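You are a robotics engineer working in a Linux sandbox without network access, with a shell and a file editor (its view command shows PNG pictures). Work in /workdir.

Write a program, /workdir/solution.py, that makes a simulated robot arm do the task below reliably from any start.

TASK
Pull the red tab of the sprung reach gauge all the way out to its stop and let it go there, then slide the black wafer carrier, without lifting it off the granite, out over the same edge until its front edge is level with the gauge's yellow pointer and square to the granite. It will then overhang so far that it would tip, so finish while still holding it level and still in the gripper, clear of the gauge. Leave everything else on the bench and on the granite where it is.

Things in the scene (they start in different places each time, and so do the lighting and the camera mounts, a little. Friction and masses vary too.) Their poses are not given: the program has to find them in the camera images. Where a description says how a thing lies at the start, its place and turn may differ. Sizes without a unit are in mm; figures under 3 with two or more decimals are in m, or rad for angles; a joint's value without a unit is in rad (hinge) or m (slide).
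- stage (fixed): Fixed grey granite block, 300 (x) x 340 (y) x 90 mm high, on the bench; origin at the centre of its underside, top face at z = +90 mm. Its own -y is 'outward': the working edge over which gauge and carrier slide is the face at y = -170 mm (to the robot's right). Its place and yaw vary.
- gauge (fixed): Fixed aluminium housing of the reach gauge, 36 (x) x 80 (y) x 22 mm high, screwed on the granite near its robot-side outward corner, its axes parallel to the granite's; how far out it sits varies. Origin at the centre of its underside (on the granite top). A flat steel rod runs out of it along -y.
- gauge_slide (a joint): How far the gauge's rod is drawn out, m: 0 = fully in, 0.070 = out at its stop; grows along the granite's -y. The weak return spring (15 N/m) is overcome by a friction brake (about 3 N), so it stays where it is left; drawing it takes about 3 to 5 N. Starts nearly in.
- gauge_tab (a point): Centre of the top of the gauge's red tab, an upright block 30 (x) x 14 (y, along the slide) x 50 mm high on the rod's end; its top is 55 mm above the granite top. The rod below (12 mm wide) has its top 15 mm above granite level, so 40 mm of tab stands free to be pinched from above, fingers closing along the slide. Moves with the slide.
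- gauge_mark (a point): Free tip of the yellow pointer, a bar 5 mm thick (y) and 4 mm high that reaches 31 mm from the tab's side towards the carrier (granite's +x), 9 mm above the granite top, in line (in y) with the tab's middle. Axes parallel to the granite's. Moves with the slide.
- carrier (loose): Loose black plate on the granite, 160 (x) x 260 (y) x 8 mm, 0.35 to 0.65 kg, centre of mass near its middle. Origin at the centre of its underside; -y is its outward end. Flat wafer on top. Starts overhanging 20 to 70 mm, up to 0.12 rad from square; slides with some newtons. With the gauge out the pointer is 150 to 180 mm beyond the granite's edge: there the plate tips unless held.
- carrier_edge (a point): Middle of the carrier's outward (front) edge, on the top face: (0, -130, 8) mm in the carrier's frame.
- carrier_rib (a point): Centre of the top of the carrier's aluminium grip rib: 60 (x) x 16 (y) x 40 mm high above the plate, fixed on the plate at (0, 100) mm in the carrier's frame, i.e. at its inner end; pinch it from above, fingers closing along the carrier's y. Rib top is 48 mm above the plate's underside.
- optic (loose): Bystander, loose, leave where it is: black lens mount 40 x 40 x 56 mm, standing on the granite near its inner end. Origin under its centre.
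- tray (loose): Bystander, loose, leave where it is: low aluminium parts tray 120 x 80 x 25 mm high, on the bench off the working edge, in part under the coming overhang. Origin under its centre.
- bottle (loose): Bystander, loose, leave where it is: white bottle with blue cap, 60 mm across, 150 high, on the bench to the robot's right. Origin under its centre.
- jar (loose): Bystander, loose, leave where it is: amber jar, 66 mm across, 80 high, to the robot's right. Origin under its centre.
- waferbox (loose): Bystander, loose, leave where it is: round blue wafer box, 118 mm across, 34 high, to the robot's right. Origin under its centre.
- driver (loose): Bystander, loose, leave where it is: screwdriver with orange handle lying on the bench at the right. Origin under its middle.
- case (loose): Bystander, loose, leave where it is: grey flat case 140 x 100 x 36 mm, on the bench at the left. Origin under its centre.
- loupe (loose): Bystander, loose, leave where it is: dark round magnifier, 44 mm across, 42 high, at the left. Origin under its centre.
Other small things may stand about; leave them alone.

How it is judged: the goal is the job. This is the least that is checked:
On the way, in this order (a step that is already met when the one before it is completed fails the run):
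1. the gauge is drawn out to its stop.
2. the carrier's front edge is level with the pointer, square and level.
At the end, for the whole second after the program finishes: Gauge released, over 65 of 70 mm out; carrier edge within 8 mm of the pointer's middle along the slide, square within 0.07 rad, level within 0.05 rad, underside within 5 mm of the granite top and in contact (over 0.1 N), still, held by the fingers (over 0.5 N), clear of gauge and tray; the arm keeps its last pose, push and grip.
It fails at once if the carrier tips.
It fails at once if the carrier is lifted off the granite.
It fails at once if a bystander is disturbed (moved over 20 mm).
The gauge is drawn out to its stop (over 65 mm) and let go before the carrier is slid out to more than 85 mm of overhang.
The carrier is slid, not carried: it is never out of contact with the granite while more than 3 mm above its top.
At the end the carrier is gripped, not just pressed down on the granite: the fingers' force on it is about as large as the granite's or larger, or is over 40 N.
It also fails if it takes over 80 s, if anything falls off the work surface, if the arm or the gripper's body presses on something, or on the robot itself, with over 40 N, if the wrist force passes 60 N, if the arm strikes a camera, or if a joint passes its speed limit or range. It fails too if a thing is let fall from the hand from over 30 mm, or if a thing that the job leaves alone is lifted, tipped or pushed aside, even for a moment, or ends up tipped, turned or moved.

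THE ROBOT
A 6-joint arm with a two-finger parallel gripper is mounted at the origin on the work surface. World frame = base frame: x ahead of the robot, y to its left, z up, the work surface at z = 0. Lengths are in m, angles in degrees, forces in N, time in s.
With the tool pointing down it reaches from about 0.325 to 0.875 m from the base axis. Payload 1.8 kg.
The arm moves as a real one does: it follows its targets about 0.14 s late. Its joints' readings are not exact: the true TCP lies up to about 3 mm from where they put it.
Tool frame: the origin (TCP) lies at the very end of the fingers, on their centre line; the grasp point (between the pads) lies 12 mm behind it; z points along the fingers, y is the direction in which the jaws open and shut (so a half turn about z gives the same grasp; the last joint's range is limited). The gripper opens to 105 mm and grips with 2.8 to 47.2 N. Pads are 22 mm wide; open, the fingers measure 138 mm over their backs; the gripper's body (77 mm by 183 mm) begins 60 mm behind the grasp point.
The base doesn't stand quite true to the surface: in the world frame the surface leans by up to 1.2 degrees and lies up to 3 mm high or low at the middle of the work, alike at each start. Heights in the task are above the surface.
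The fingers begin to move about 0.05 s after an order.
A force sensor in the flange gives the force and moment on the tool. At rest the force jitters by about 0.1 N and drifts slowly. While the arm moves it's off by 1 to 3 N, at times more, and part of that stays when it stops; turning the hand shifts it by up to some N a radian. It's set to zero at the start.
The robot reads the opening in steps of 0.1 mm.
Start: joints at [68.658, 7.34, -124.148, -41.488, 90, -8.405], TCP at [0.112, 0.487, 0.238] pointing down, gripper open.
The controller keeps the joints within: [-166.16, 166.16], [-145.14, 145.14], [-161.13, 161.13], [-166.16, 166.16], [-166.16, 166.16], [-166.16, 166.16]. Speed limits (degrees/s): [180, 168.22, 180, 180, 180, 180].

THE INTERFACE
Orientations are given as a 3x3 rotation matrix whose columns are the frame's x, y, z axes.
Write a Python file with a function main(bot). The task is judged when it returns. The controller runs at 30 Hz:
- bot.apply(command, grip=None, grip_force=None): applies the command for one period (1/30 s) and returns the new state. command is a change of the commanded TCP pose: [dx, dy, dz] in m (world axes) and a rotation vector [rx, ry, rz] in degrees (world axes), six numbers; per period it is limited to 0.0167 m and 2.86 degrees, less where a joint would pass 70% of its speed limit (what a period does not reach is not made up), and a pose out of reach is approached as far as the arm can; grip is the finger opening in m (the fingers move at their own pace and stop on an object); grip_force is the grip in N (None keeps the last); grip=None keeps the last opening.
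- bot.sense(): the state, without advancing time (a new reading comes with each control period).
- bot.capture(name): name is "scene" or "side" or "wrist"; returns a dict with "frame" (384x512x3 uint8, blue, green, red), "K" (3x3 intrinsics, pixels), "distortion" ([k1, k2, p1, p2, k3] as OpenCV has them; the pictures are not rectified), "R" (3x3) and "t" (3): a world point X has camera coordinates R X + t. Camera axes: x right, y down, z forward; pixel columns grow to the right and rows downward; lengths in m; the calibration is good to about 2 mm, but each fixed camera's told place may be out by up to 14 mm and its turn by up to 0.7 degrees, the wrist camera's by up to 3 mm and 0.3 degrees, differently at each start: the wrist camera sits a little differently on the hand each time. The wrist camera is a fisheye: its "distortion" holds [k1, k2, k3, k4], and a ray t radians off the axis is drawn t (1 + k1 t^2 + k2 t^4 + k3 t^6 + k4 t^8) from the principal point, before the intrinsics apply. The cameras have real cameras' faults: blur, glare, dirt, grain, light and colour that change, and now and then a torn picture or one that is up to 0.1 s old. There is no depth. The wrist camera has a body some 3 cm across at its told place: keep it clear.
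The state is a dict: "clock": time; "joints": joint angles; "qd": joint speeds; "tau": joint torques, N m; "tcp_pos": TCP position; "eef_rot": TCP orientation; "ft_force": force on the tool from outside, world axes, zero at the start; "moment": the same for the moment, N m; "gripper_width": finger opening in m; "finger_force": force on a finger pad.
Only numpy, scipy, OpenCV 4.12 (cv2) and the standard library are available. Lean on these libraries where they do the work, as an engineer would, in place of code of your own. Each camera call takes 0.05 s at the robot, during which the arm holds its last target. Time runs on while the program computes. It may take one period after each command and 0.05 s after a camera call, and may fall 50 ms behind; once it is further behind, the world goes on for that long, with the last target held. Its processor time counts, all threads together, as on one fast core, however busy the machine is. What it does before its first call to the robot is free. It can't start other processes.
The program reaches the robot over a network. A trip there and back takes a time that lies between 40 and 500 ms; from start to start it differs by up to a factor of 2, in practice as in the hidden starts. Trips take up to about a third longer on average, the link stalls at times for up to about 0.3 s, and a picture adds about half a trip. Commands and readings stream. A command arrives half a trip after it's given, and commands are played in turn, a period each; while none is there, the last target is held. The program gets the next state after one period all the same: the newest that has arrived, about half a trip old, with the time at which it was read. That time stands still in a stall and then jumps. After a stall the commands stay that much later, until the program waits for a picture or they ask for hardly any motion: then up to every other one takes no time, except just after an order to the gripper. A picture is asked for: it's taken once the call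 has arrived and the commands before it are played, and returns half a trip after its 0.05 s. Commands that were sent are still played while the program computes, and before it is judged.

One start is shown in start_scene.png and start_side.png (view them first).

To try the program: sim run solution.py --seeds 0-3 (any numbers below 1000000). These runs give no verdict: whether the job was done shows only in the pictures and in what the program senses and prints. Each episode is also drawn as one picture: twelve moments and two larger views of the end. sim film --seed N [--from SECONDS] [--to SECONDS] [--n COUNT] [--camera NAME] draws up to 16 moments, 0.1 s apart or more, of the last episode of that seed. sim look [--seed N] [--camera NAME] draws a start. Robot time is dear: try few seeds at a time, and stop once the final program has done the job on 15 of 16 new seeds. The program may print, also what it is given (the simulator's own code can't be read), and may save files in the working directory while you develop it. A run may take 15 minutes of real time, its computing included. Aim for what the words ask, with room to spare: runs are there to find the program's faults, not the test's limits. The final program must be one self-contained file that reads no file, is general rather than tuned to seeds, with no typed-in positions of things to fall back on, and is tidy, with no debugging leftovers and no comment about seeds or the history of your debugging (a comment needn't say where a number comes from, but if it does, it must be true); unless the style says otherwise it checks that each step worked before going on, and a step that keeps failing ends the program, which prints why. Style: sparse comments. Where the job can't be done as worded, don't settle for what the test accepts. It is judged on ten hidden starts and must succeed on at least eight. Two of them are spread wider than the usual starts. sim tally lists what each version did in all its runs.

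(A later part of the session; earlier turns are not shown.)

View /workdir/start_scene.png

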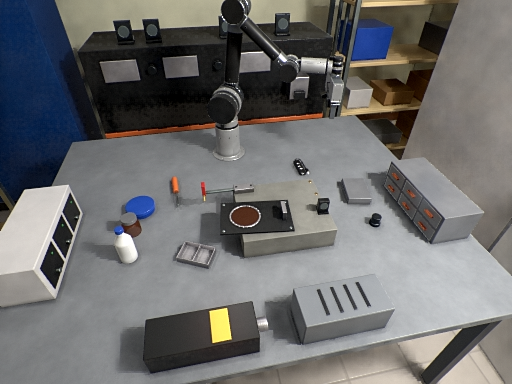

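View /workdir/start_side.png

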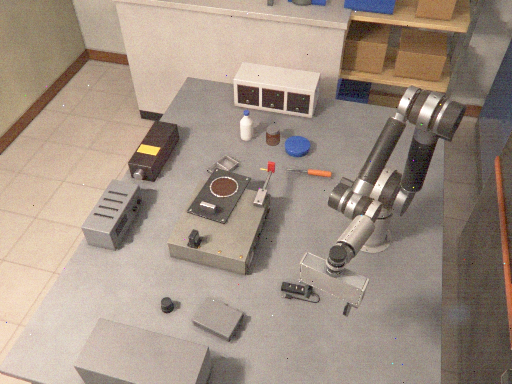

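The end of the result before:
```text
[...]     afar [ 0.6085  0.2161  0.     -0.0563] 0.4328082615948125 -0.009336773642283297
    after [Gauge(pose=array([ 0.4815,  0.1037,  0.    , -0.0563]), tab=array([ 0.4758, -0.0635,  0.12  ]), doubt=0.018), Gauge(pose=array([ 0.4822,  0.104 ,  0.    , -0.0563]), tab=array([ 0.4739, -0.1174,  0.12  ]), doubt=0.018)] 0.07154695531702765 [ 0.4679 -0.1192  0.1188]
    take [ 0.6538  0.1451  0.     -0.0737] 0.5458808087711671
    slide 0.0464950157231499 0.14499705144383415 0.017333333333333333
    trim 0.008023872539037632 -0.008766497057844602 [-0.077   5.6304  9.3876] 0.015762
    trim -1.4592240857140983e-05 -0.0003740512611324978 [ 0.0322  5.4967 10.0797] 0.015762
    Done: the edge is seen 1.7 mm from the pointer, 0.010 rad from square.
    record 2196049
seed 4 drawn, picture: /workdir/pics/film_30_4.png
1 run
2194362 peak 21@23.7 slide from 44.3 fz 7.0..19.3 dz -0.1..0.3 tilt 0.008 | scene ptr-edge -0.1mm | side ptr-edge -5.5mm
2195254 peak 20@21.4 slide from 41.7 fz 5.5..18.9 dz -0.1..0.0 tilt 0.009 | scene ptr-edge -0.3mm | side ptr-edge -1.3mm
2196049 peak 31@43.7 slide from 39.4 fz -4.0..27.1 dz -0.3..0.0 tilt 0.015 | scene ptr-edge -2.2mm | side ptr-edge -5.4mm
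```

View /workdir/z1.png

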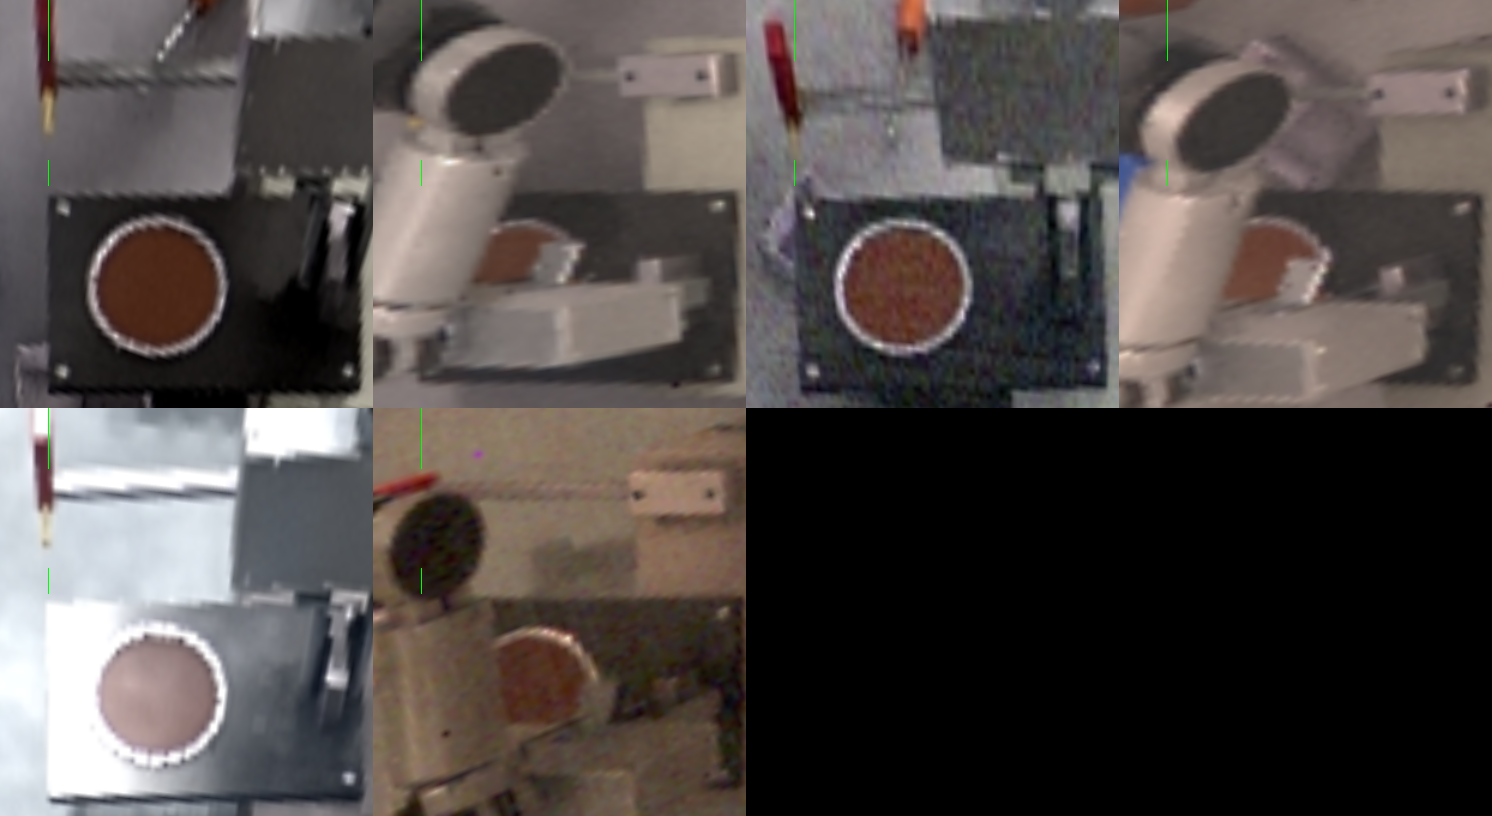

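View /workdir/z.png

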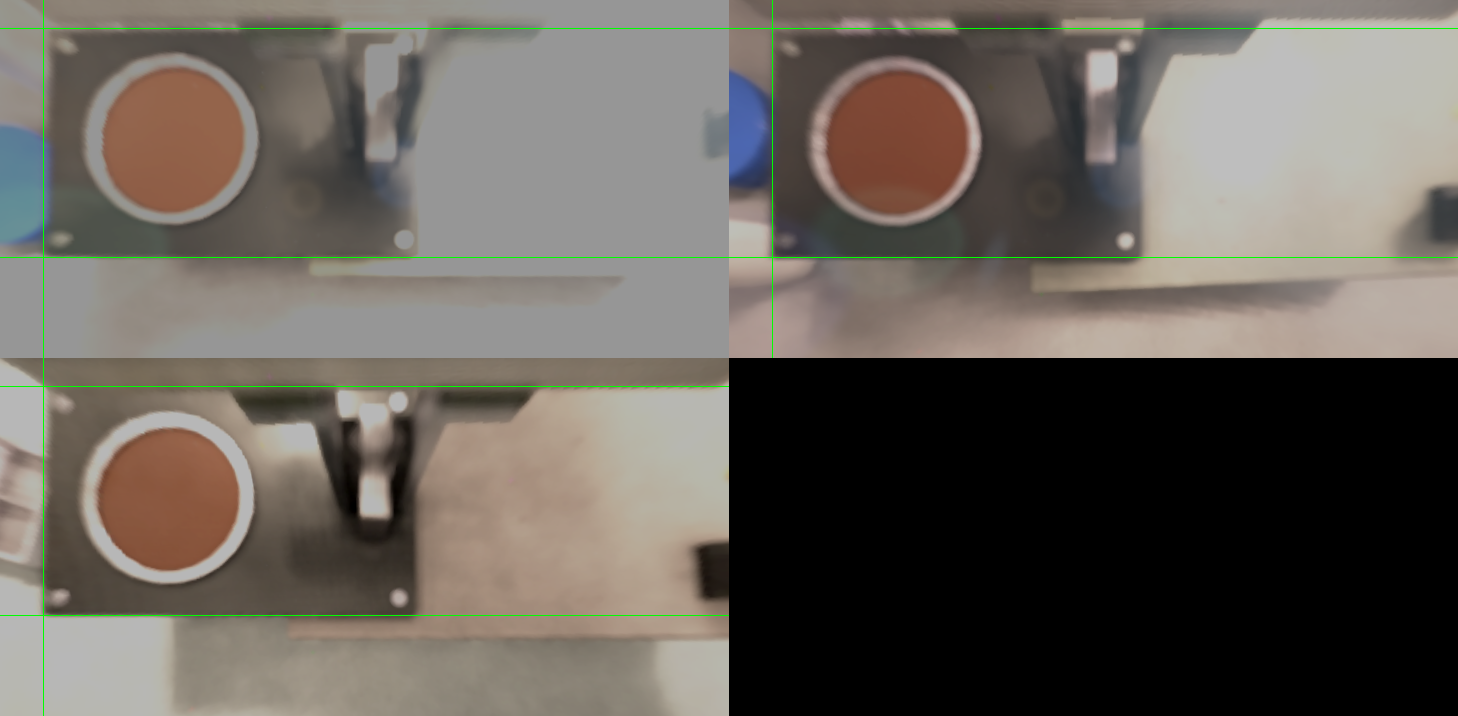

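```bash
cd /workdir; grep -v '# DEV' work.py > cand.py; cat > off5.py <<'E'
import glob,pickle,numpy as np,cv2,time
from cand import *
np.set_printoptions(precision=0,suppress=True,floatmode='fixed',linewidth=200)
E=[]
# granite with the bottom edges of the side faces each camera sees
def model(view,g):
    ex,ey,_=turn(g[3]).T@(-view.R.T@view.t-g[:3]); b=np.array(box(.15,.17,0.0,8,9))
    vis=(ex-b[:,0])*b[:,3]+(ey-b[:,1])*b[:,4]>0.2
    return np.vstack([GRANITE_EDGES,b[vis]])
def hide(M,g,c):
    P=(place(g,M[:,:3])-c[:3])@turn(c[3]); return M[~((abs(P[:,0])<.095)&(abs(P[:,1])<.145))]
for fn in sorted(glob.glob('data/run_*')):
    sh,log=pickle.load(open(fn,'rb'))
    v=View(sh[2]); c,sc=refine([v],CARRIER_EDGES,spot_carrier(v)[0])
    f,s=best_fit(gauge_fits(v,c,(-.28,-.09),(-.32,-.09),.01))
    if s<.4: continue
    g0,_=best_fit(gauge_fits(View(sh[3]),np.r_[f.tab[:2],f.pose[2:]],(-.04,.04),(-.04,.04),f.extension(f.tab))); y0=g0.pose[3]
    V=[View(x) for x in sh[:2]]
    for w in V: register(w,c)
    def fit(vs): return best_fit(search(vs, GRANITE_EDGES, np.r_[place(c, [-0.045, 0.085, 0]), yaw],(0.05, 0.045, 0, 0.02), (26, 23, 1, 3), 0.003) for yaw in c[3] + np.arange(-0.18, 0.19, 0.06))[0]
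    g=fit(V); e=[refine(V,GRANITE_EDGES,g,False,.0025)[0][3]]
    for mk,h,b in ((lambda w:GRANITE_EDGES,False,.0025),(lambda w:GRANITE_EDGES,True,.004),(lambda w:hide(GRANITE_EDGES,g,c),True,.003),(lambda w:hide(model(w,g),g,c),True,.003)):
        e+=[refine([w],mk(w),search([w],mk(w),g,(.012,.012,0,.06),(13,13,1,13),.003)[0],h,b)[0][3] for w in V]
    cy=[refine([w],CARRIER_EDGES,c,True,.003)[0][3]-c[3]+y0 for w in V]
    e=np.array(e+cy)-y0; E.append(e); print(fn[-11:-4],1e3*e)
E=np.array(E)*1e3; print(E.mean(0),E.std(0)); A=(E[:,1::2]+E[:,2::2])/2; print(A.mean(0),A.std(0),abs(A).max(0))
E
python3 off5.py
```

```text
2175518 [ -7.  -3. -12.  -2. -28.  -5.  -9.  -2. -11. -21.  -1.]
2175567 [-25. -54. -18. -57. -15. -37. -19. -49. -23.   1. -15.]
2178955 [-13. -19. -11. -15. -13. -10. -10. -12. -13. -23.   4.]
2178998 [-47.  -3. -22.  -3. -22.  -8.  -9.  -7.  -8. -11.  -8.]
2179021 [ -7.  -3. -11.  -2. -29.  -6.  -9.  -2.  -9. -19.  -1.]
2179070 [ -7.  -9. -19.  -7. -22.  -9. -20. -11.  -9.  11.  -1.]
2184796 [-19. -19. -16. -13. -15.  -9. -15.  -9. -17.  -9. -13.]
2185590 [  9.   7.  11.  10.  16.   9.  11.   9.  10. -40. -11.]
2186256 [-12.  -9. -18.  -6. -18. -12. -19. -14. -21. -44. -12.]
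2186863 [ 19. -20.  -3. -15. -40.  11.   8.  10.   1.   1.  19.]
2187203 [-47. -11. -45. -33. -43.  -0. -35.  -0. -33. -45. -25.]
2187538 [-40. -21.   2. -23.  10. -18.  -9. -21. -24. -60. -19.]
2189296 [ -7.  -3.  -0.  13.  -1.   7.  -0.   1.  -3. -47.  -4.]
2189307 [  5.   7.   6.  -3.  11.  11.   7.   9.   5. -31.  -8.]
2189346 [-20. -27. -16. -31. -17. -27. -15. -22. -15.   1.   5.]
2189352 [-12. -25.  -5. -17.  -5. -20.  -7. -20.  -9. -21.  15.]
2191024 [-11. -13. -35.   3.  -7.   5.  -7.   5. -18. -28.  -5.]
2195254 [-44. -19.   3. -20.   7. -15.  -3. -17. -25. -60. -20.]
2196049 [-11. -11. -20.  -8. -17. -12. -19. -13. -17.  11.   1.]
[-15. -13. -12. -12. -13.  -8.  -9.  -9. -12. -23.  -5.] [18. 14. 14. 16. 16. 13. 11. 14. 11. 22. 11.]
[-13. -13.  -9. -11. -14.] [11. 13. 10. 11. 15.] [36. 38. 28. 36. 40.]
```

```bash
cd /workdir; python3 - <<'E'
s=open('work.py').read()
a=s.index('    granite, _ = best_fit(search(views'); b=s.index('    axis = np.r_')
s=s[:a]+'    granite, score = fit_granite(views, carrier)\n'+s[b:]
s=s.replace('''def gauge_from_afar''','''def fit_granite(views, carrier):
    """Mean of the granite's pose in each view, from the edges that the carrier leaves in sight."""
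    rough, _ = best_fit(search(views, GRANITE_EDGES, np.r_[place(carrier, [-0.045, 0.085, 0]), yaw],
                               (0.05, 0.045, 0, 0.02), (26, 23, 1, 3), 0.003)
                        for yaw in carrier[3] + np.arange(-0.18, 0.19, 0.06))
    x, y, _ = ((place(rough, GRANITE_EDGES[:, :3]) - carrier[:3]) @ turn(carrier[3])).T
    edges = GRANITE_EDGES[(np.abs(x) > 0.095) | (np.abs(y) > 0.145)]
    fits = []
    for view in views:
        pose, _ = search([view], edges, rough, (0.012, 0.012, 0, 0.06), (13, 13, 1, 13), 0.003)
        fits.append(refine([view], edges, pose, blur=0.003))
    poses, scores = zip(*fits)
    granite = np.mean(poses, axis=0)
    granite[2] = carrier[2]
    return granite, min(scores)


def gauge_from_afar''',1)
open('work.py','w').write(s)
E
grep -v '# DEV' work.py > cand.py; python3 - <<'E'
import glob,pickle
from cand import *
np.set_printoptions(precision=1,suppress=True,floatmode='fixed')
for fn in sorted(glob.glob('data/run_*')):
    sh,log=pickle.load(open(fn,'rb'))
    v=View(sh[2]); c,sc=refine([v],CARRIER_EDGES,spot_carrier(v)[0])
    f,s=best_fit(gauge_fits(v,c,(-.28,-.09),(-.32,-.09),.01))
    if s<.4: continue
    g0,_=best_fit(gauge_fits(View(sh[3]),np.r_[f.tab[:2],f.pose[2:]],(-.04,.04),(-.04,.04),f.extension(f.tab)))
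    g=gauge_from_afar([View(x) for x in sh[:2]],c,.01)
    aim=lambda g:place(g.pose,[0,-.15-g.extension(g.tab),0])
    print(fn[-11:-4],g and ('%.3f'%(g.pose[3]-g0.pose[3]),(1e3*(aim(g)-aim(g0))@turn(g0.pose[3]))[:2],round(1e3*(g.extension(g.tab)-g0.extension(g0.tab)))))
E
(cat work.py; echo; echo 'def gauge_fits(*a): return []'; cat rec.py) > blind.py; sim run blind.py --seeds 67 | grep -E 'seed|afar|Done|Stop'; cp cand.py solution.py; python3 -m pyflakes solution.py; awk 'length>120' solution.py
```

```text
2175518 ('-0.007', array([-4.2,  4.5]), 6)
2175567 ('-0.028', array([-4.7,  4.3]), -1)
2178955 ('-0.010', array([-5.9,  3.5]), 10)
2178998 ('-0.008', array([-2.4,  4.0]), 3)
2179021 ('-0.008', array([-4.4,  5.4]), 5)
2179070 ('-0.015', array([-1.1,  2.0]), 0)
2184796 ('-0.012', array([-4.2,  4.0]), 7)
2185590 ('0.010', array([-3.5,  3.5]), -1)
2186256 ('-0.016', array([-5.9,  4.7]), -1)
2186863 ('0.010', array([1.9, 3.0]), 2)
2187203 ('-0.017', array([-2.7,  3.1]), -3)
2187538 ('-0.013', array([-8.7,  3.4]), 5)
2189296 ('0.003', array([-4.7,  3.6]), 0)
2189307 ('0.009', array([-1.7,  1.9]), 1)
2189346 ('-0.021', array([-1.4,  4.1]), -2)
2189352 ('-0.014', array([4.5, 1.3]), 2)
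2191024 ('-0.001', array([-4.5,  3.6]), -1)
2195254 ('-0.009', array([-8.4,  2.9]), 5)
2196049 ('-0.016', array([-1.9,  1.8]), 0)
seed 67: ran (52.97 s, 1.23 s of it while the program computed)
    afar [ 0.5188 -0.0138  0.0013  0.0353] 0.4715773196118554 -0.002608551598466253
    afar [ 0.5186 -0.0135  0.0013  0.0427] 0.4523158820858806 -0.003950999882377158
    Done: the edge is seen 1.8 mm from the pointer, 0.013 rad from square.
seed 67 drawn, picture: /workdir/pics/film_31_67.png
```

```bash
cd /workdir; (sim run solution.py --seeds 7000-7003; sim run solution.py --seeds 7004-7007) | tee f1.txt | grep -v -E 'drawn|printed'
```

```text
seed 7000: ran (39.23 s, 1.15 s of it while the program computed)
  peaks (forces smoothed over 0.04 s; joint_speed as a share of its limit): {'wrist_N': 26.63, 'joint_speed': 0.32}
    Done: the edge is seen 1.8 mm from the pointer, 0.015 rad from square.
seed 7001: ran (41.7 s, 0.71 s of it while the program computed)
  peaks (forces smoothed over 0.04 s; joint_speed as a share of its limit): {'wrist_N': 22.11, 'joint_speed': 0.34}
    Done: the edge is seen 2.9 mm from the pointer, 0.015 rad from square.
seed 7002: ran (37.81 s, 0.63 s of it while the program computed)
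  peaks (forces smoothed over 0.04 s; joint_speed as a share of its limit): {'wrist_N': 24.87, 'joint_speed': 0.33}
    Done: the edge is seen 2.4 mm from the pointer, 0.017 rad from square.
seed 7003: ran (39.14 s, 0.76 s of it while the program computed)
  peaks (forces smoothed over 0.04 s; joint_speed as a share of its limit): {'wrist_N': 27.25, 'joint_speed': 0.35}
    Done: the edge is seen 0.1 mm from the pointer, 0.008 rad from square.
4 run
seed 7004: ran (38.48 s, 0.39 s of it while the program computed)
  peaks (forces smoothed over 0.04 s; joint_speed as a share of its limit): {'wrist_N': 29.43, 'joint_speed': 0.33}
    Done: the edge is seen 1.7 mm from the pointer, 0.000 rad from square.
seed 7005: ran (39.21 s, 0.5 s of it while the program computed)
  peaks (forces smoothed over 0.04 s; joint_speed as a share of its limit): {'wrist_N': 21.01, 'joint_speed': 0.33}
    Done: the edge is seen 2.3 mm from the pointer, 0.023 rad from square.
seed 7006: ran (42.45 s, 0.53 s of it while the program computed)
  peaks (forces smoothed over 0.04 s; joint_speed as a share of its limit): {'wrist_N': 21.13, 'joint_speed': 0.33}
    Done: the edge is seen 2.8 mm from the pointer, 0.001 rad from square.
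seed 7007: ran (40.93 s, 0.48 s of it while the program computed)
  peaks (forces smoothed over 0.04 s; joint_speed as a share of its limit): {'wrist_N': 21.05, 'joint_speed': 0.35}
    Done: the edge is seen 0.2 mm from the pointer, 0.001 rad from square.
4 run
```

```bash
cd /workdir; (sim run solution.py --seeds 7008-7011; sim run solution.py --seeds 7012-7015) | tee f2.txt | grep -v -E 'drawn|printed'; python3 - <<'E'
import re,cv2,numpy as np
fs=re.findall(r'picture: (\S+)',open('f1.txt').read()+open('f2.txt').read()); ims=[cv2.imread(f) for f in fs]
t=[i[760:1010,130:560] for i in ims]
cv2.imwrite('z.png',np.vstack([np.hstack(t[i:i+4]) for i in range(0,16,4)]))
t=[cv2.resize(np.hstack([i[70:170,40:250],i[520:620,940:1150]]),None,fx=1.45,fy=1.45,interpolation=cv2.INTER_CUBIC) for i in ims]; t+=[t[0]*0]*2
cv2.imwrite('z1.png',np.vstack([np.hstack(t[i:i+3]) for i in range(0,18,3)]))
E
sim tally
```

View /workdir/z.png

View /workdir/z1.png

```text
seed 7008: ran (37.78 s, 0.47 s of it while the program computed)
  peaks (forces smoothed over 0.04 s; joint_speed as a share of its limit): {'wrist_N': 27.21, 'joint_speed': 0.4}
    Done: the edge is seen 4.4 mm from the pointer, 0.016 rad from square.
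seed 7009: ran (39.39 s, 0.48 s of it while the program computed)
  peaks (forces smoothed over 0.04 s; joint_speed as a share of its limit): {'wrist_N': 19.81, 'joint_speed': 0.35}
    Done: the edge is seen 1.9 mm from the pointer, 0.000 rad from square.
seed 7010: ran (40.23 s, 0.54 s of it while the program computed)
  peaks (forces smoothed over 0.04 s; joint_speed as a share of its limit): {'wrist_N': 28.9, 'joint_speed': 0.4}
    Done: the edge is seen 1.0 mm from the pointer, 0.000 rad from square.
seed 7011: ran (38.27 s, 0.47 s of it while the program computed)
  peaks (forces smoothed over 0.04 s; joint_speed as a share of its limit): {'wrist_N': 21.71, 'joint_speed': 0.32}
    Done: the edge is seen 3.6 mm from the pointer, 0.019 rad from square.
4 run
seed 7012: ran (38.27 s, 0.42 s of it while the program computed)
  peaks (forces smoothed over 0.04 s; joint_speed as a share of its limit): {'wrist_N': 26.68, 'joint_speed': 0.32}
    Done: the edge is seen 1.8 mm from the pointer, 0.005 rad from square.
seed 7013: ran (39.6 s, 0.44 s of it while the program computed)
  peaks (forces smoothed over 0.04 s; joint_speed as a share of its limit): {'wrist_N': 28.46, 'joint_speed': 0.36}
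    Done: the edge is seen 2.0 mm from the pointer, 0.000 rad from square.
seed 7014: ran (37.48 s, 0.29 s of it while the program computed)
  peaks (forces smoothed over 0.04 s; joint_speed as a share of its limit): {'wrist_N': 21.26, 'joint_speed': 0.38}
    Done: the edge is seen 2.7 mm from the pointer, 0.006 rad from square.
seed 7015: ran (43.21 s, 0.38 s of it while the program computed)
  peaks (forces smoothed over 0.04 s; joint_speed as a share of its limit): {'wrist_N': 27.19, 'joint_speed': 0.33}
    Done: the edge is seen 1.0 mm from the pointer, 0.001 rad from square.
4 run
version 1, probe.py: 1 runs, on seeds 2; peak wrist force 1 N, highest fall 0 mm, largest shift of a thing to be left alone 0 mm
version 2, dev.py: 2 runs, on seeds 1-2; peak wrist force 30 N, highest fall 0 mm, largest shift of a thing to be left alone 0 mm
version 3, dev.py: 4 runs, on seeds 2-5; peak wrist force 28 N, highest fall 0 mm, largest shift of a thing to be left alone 0 mm
version 4, dev.py: 6 runs, on seeds 27,50,56,60,62,67; peak wrist force 29 N, highest fall 0 mm, largest shift of a thing to be left alone 0 mm
version 5, dev.py: 4 runs, on seeds 100-103; peak wrist force 30 N, highest fall 0 mm, largest shift of a thing to be left alone 0 mm
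version 6, solution.py: 8 runs, on seeds 5000-5007; peak wrist force 29 N, highest fall 0 mm, largest shift of a thing to be left alone 0 mm
version 7, dev.py: 2 runs, on seeds 5001,5007; peak wrist force 19 N, highest fall 0 mm, largest shift of a thing to be left alone 0 mm
version 8, dev.py: 1 runs, on seeds 5007; peak wrist force 20 N, highest fall 0 mm, largest shift of a thing to be left alone 0 mm
version 9, blind.py: 2 runs, on seeds 4,67; peak wrist force 28 N, highest fall 0 mm, largest shift of a thing to be left alone 0 mm
version 10, blind.py: 1 runs, on seeds 67; peak wrist force 20 N, highest fall 0 mm, largest shift of a thing to be left alone 0 mm
version 11, solution.py as it stands: 16 runs, on seeds 7000-7015; peak wrist force 29 N, highest fall 0 mm, largest shift of a thing to be left alone 0 mm
```

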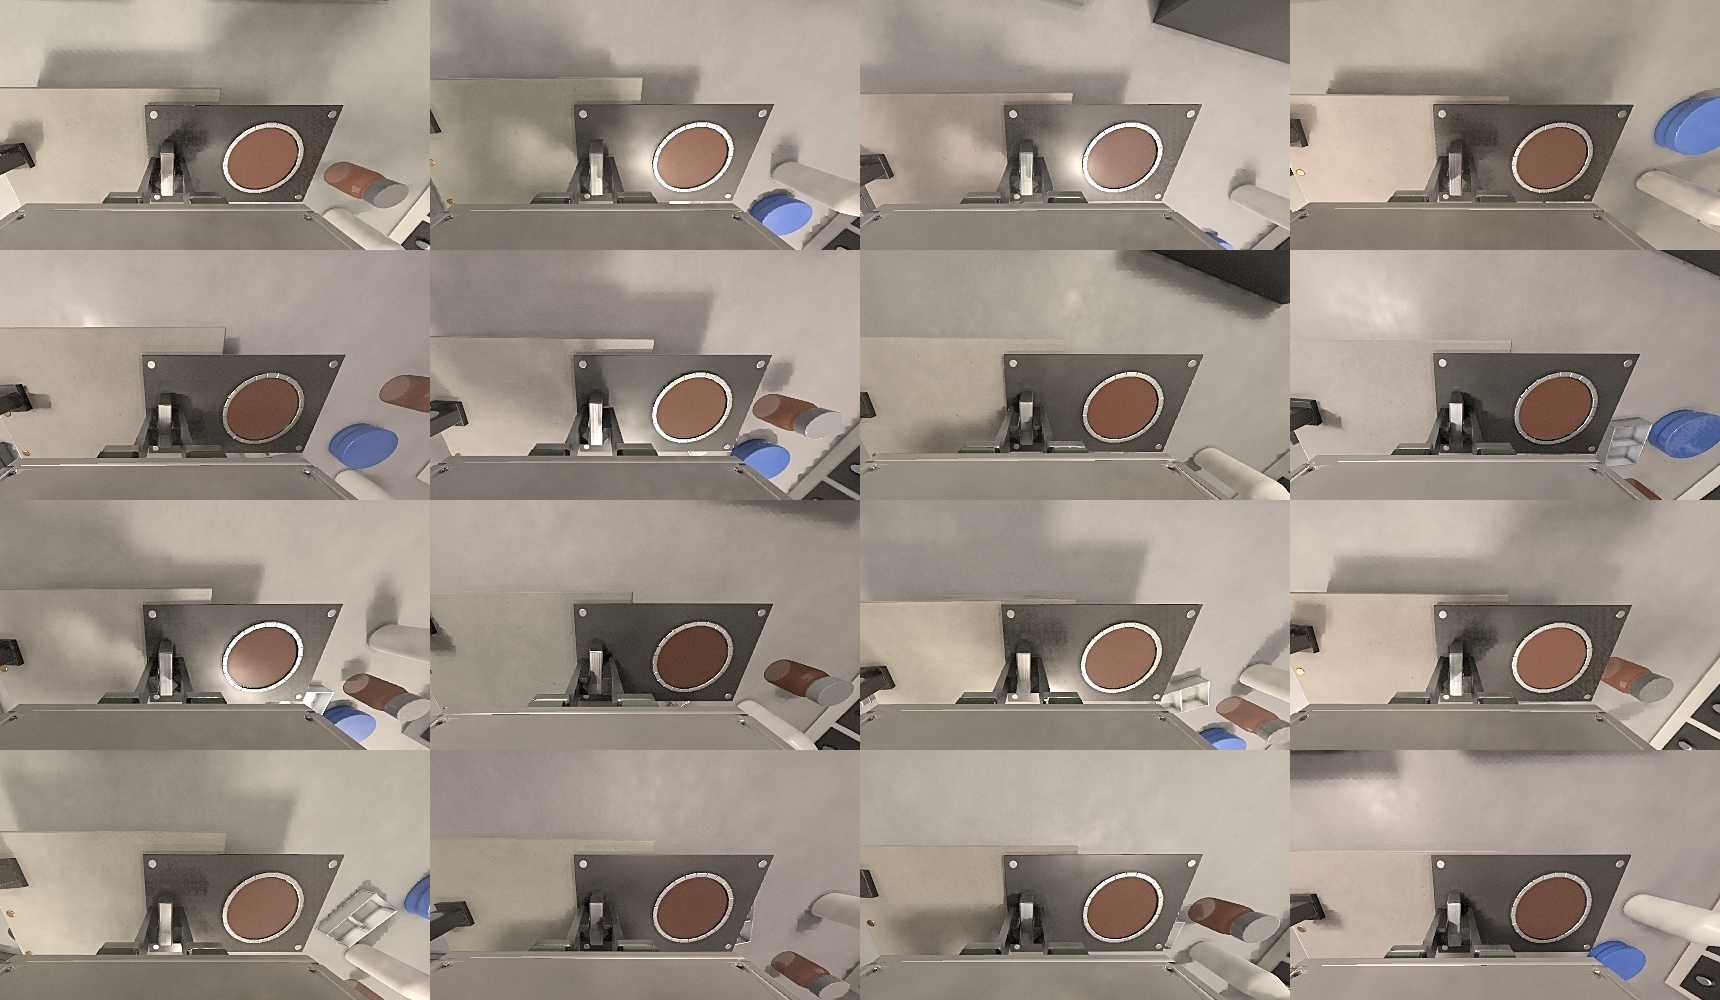

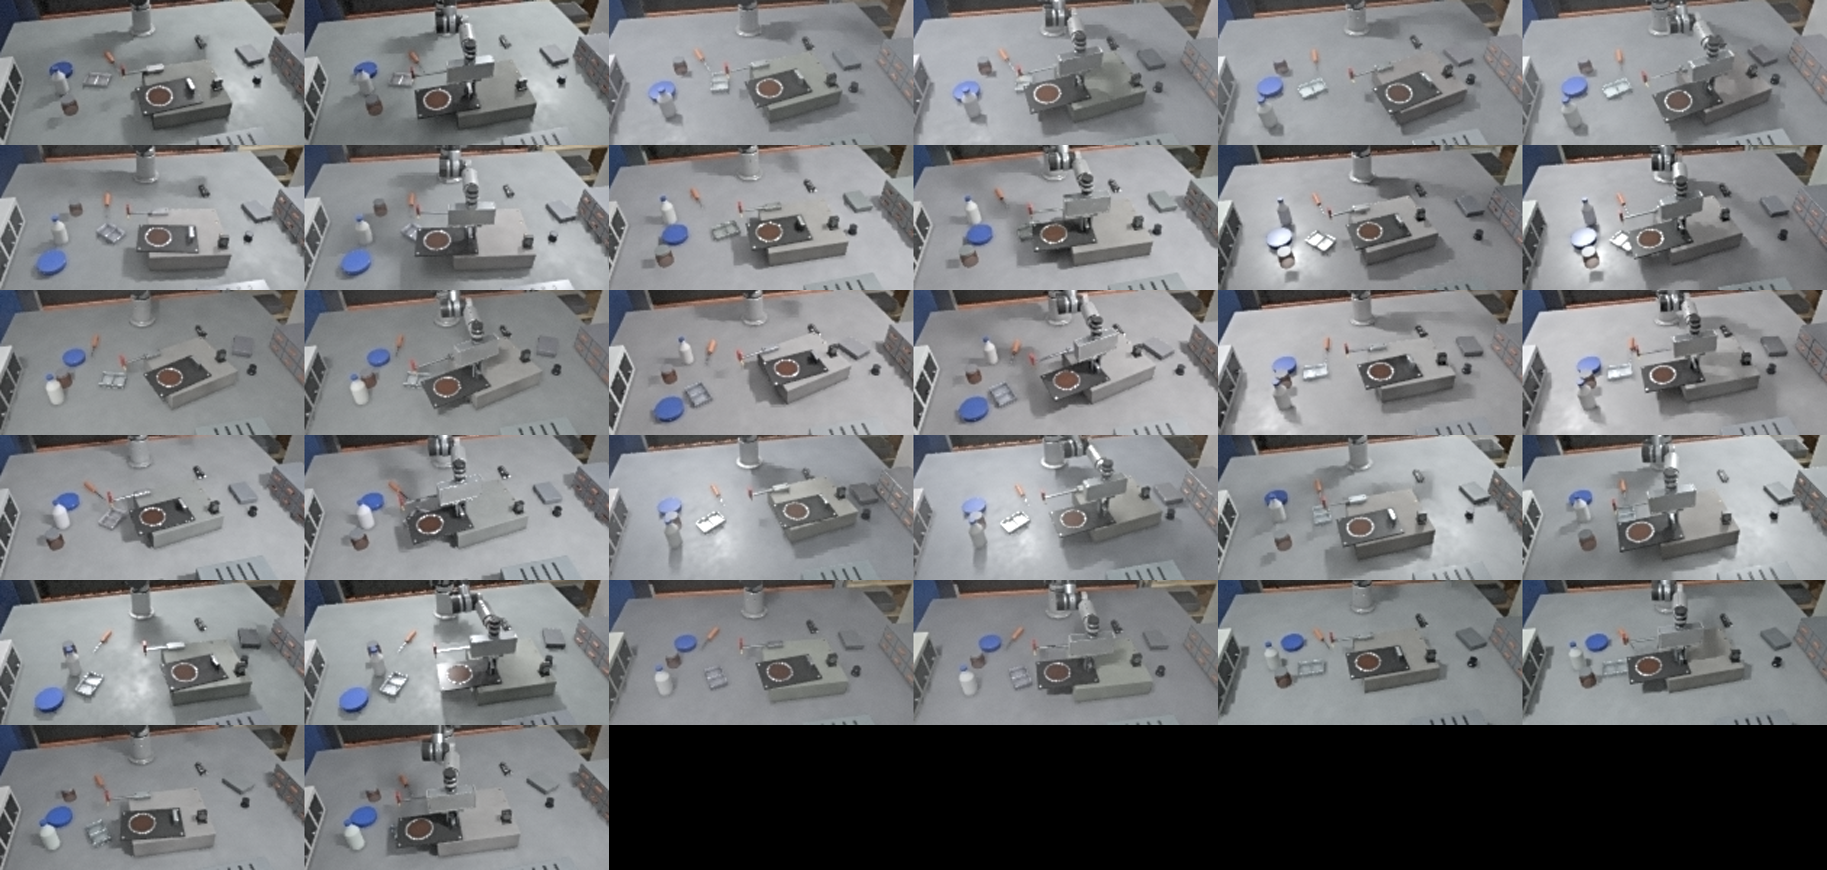

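```bash
cd /workdir; grep -n -E '#|print|open\(|import' solution.py; wc -l solution.py; sed -n 1,50p solution.py
```

```text
2:from itertools import product
3:from typing import NamedTuple
5:import cv2
6:import numpy as np
7:from scipy import ndimage
8:from scipy.spatial.transform import Rotation
10:# Lengths in m, heights above the bench. A pose is (x, y, height error, yaw).
18:# Measured in pictures of the parts.
404:                # Once the jaws are forced apart, the tab lies against the inner one.
415:        # Closing the jaws centres the tab, so aim a little towards the middle of its stroke.
520:        print(f"Stopped: {failure}.")
522:        print(f"Done: the edge is seen {1000 * abs(short):.1f} mm from the pointer, {abs(swing):.3f} rad from square.")
522 solution.py
"""Draw the reach gauge out to its stop, then slide the wafer carrier level with its pointer."""
from itertools import product
from typing import NamedTuple

import cv2
import numpy as np
from scipy import ndimage
from scipy.spatial.transform import Rotation

# Lengths in m, heights above the bench. A pose is (x, y, height error, yaw).
GRANITE_TOP = 0.090
PLATE_TOP = GRANITE_TOP + 0.008
RIB_TOP = GRANITE_TOP + 0.048
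TAB_TOP = GRANITE_TOP + 0.055
RIB_Y, RIB_TO_FRONT, RIB_THICKNESS = 0.100, 0.230, 0.016
PLATE_HALF_WIDTH = 0.080
TAB_THICKNESS, POINTER_REACH, STROKE = 0.014, 0.046, 0.070
# Measured in pictures of the parts.
WAFER_Y, WAFER_R, RING_R = -0.039, 0.050, 0.059
TAB_TO_HOUSING, ROD_X = 0.150, -0.124

PERIOD = 1 / 30
CAMERA_AHEAD = 0.085
JAW_GAP, GRIP_DEPTH = 0.050, 0.027
PRESS = 10.0
GOOD_FIT, WEAK_FIT = 0.42, 0.30
TRIES = 3


class Failure(Exception):
    pass


class Gauge(NamedTuple):
    """A sighting: the housing's pose, the tab's place, and how far off the extension may read."""
    pose: np.ndarray
    tab: np.ndarray
    doubt: float

    def extension(self, tab):
        return (self.pose[:3] - tab) @ turn(self.pose[3])[:, 1] - TAB_TO_HOUSING


def turn(yaw):
    return Rotation.from_euler("z", yaw).as_matrix()


def place(pose, points):
    return np.asarray(points) @ turn(pose[3]).T + pose[:3]
```

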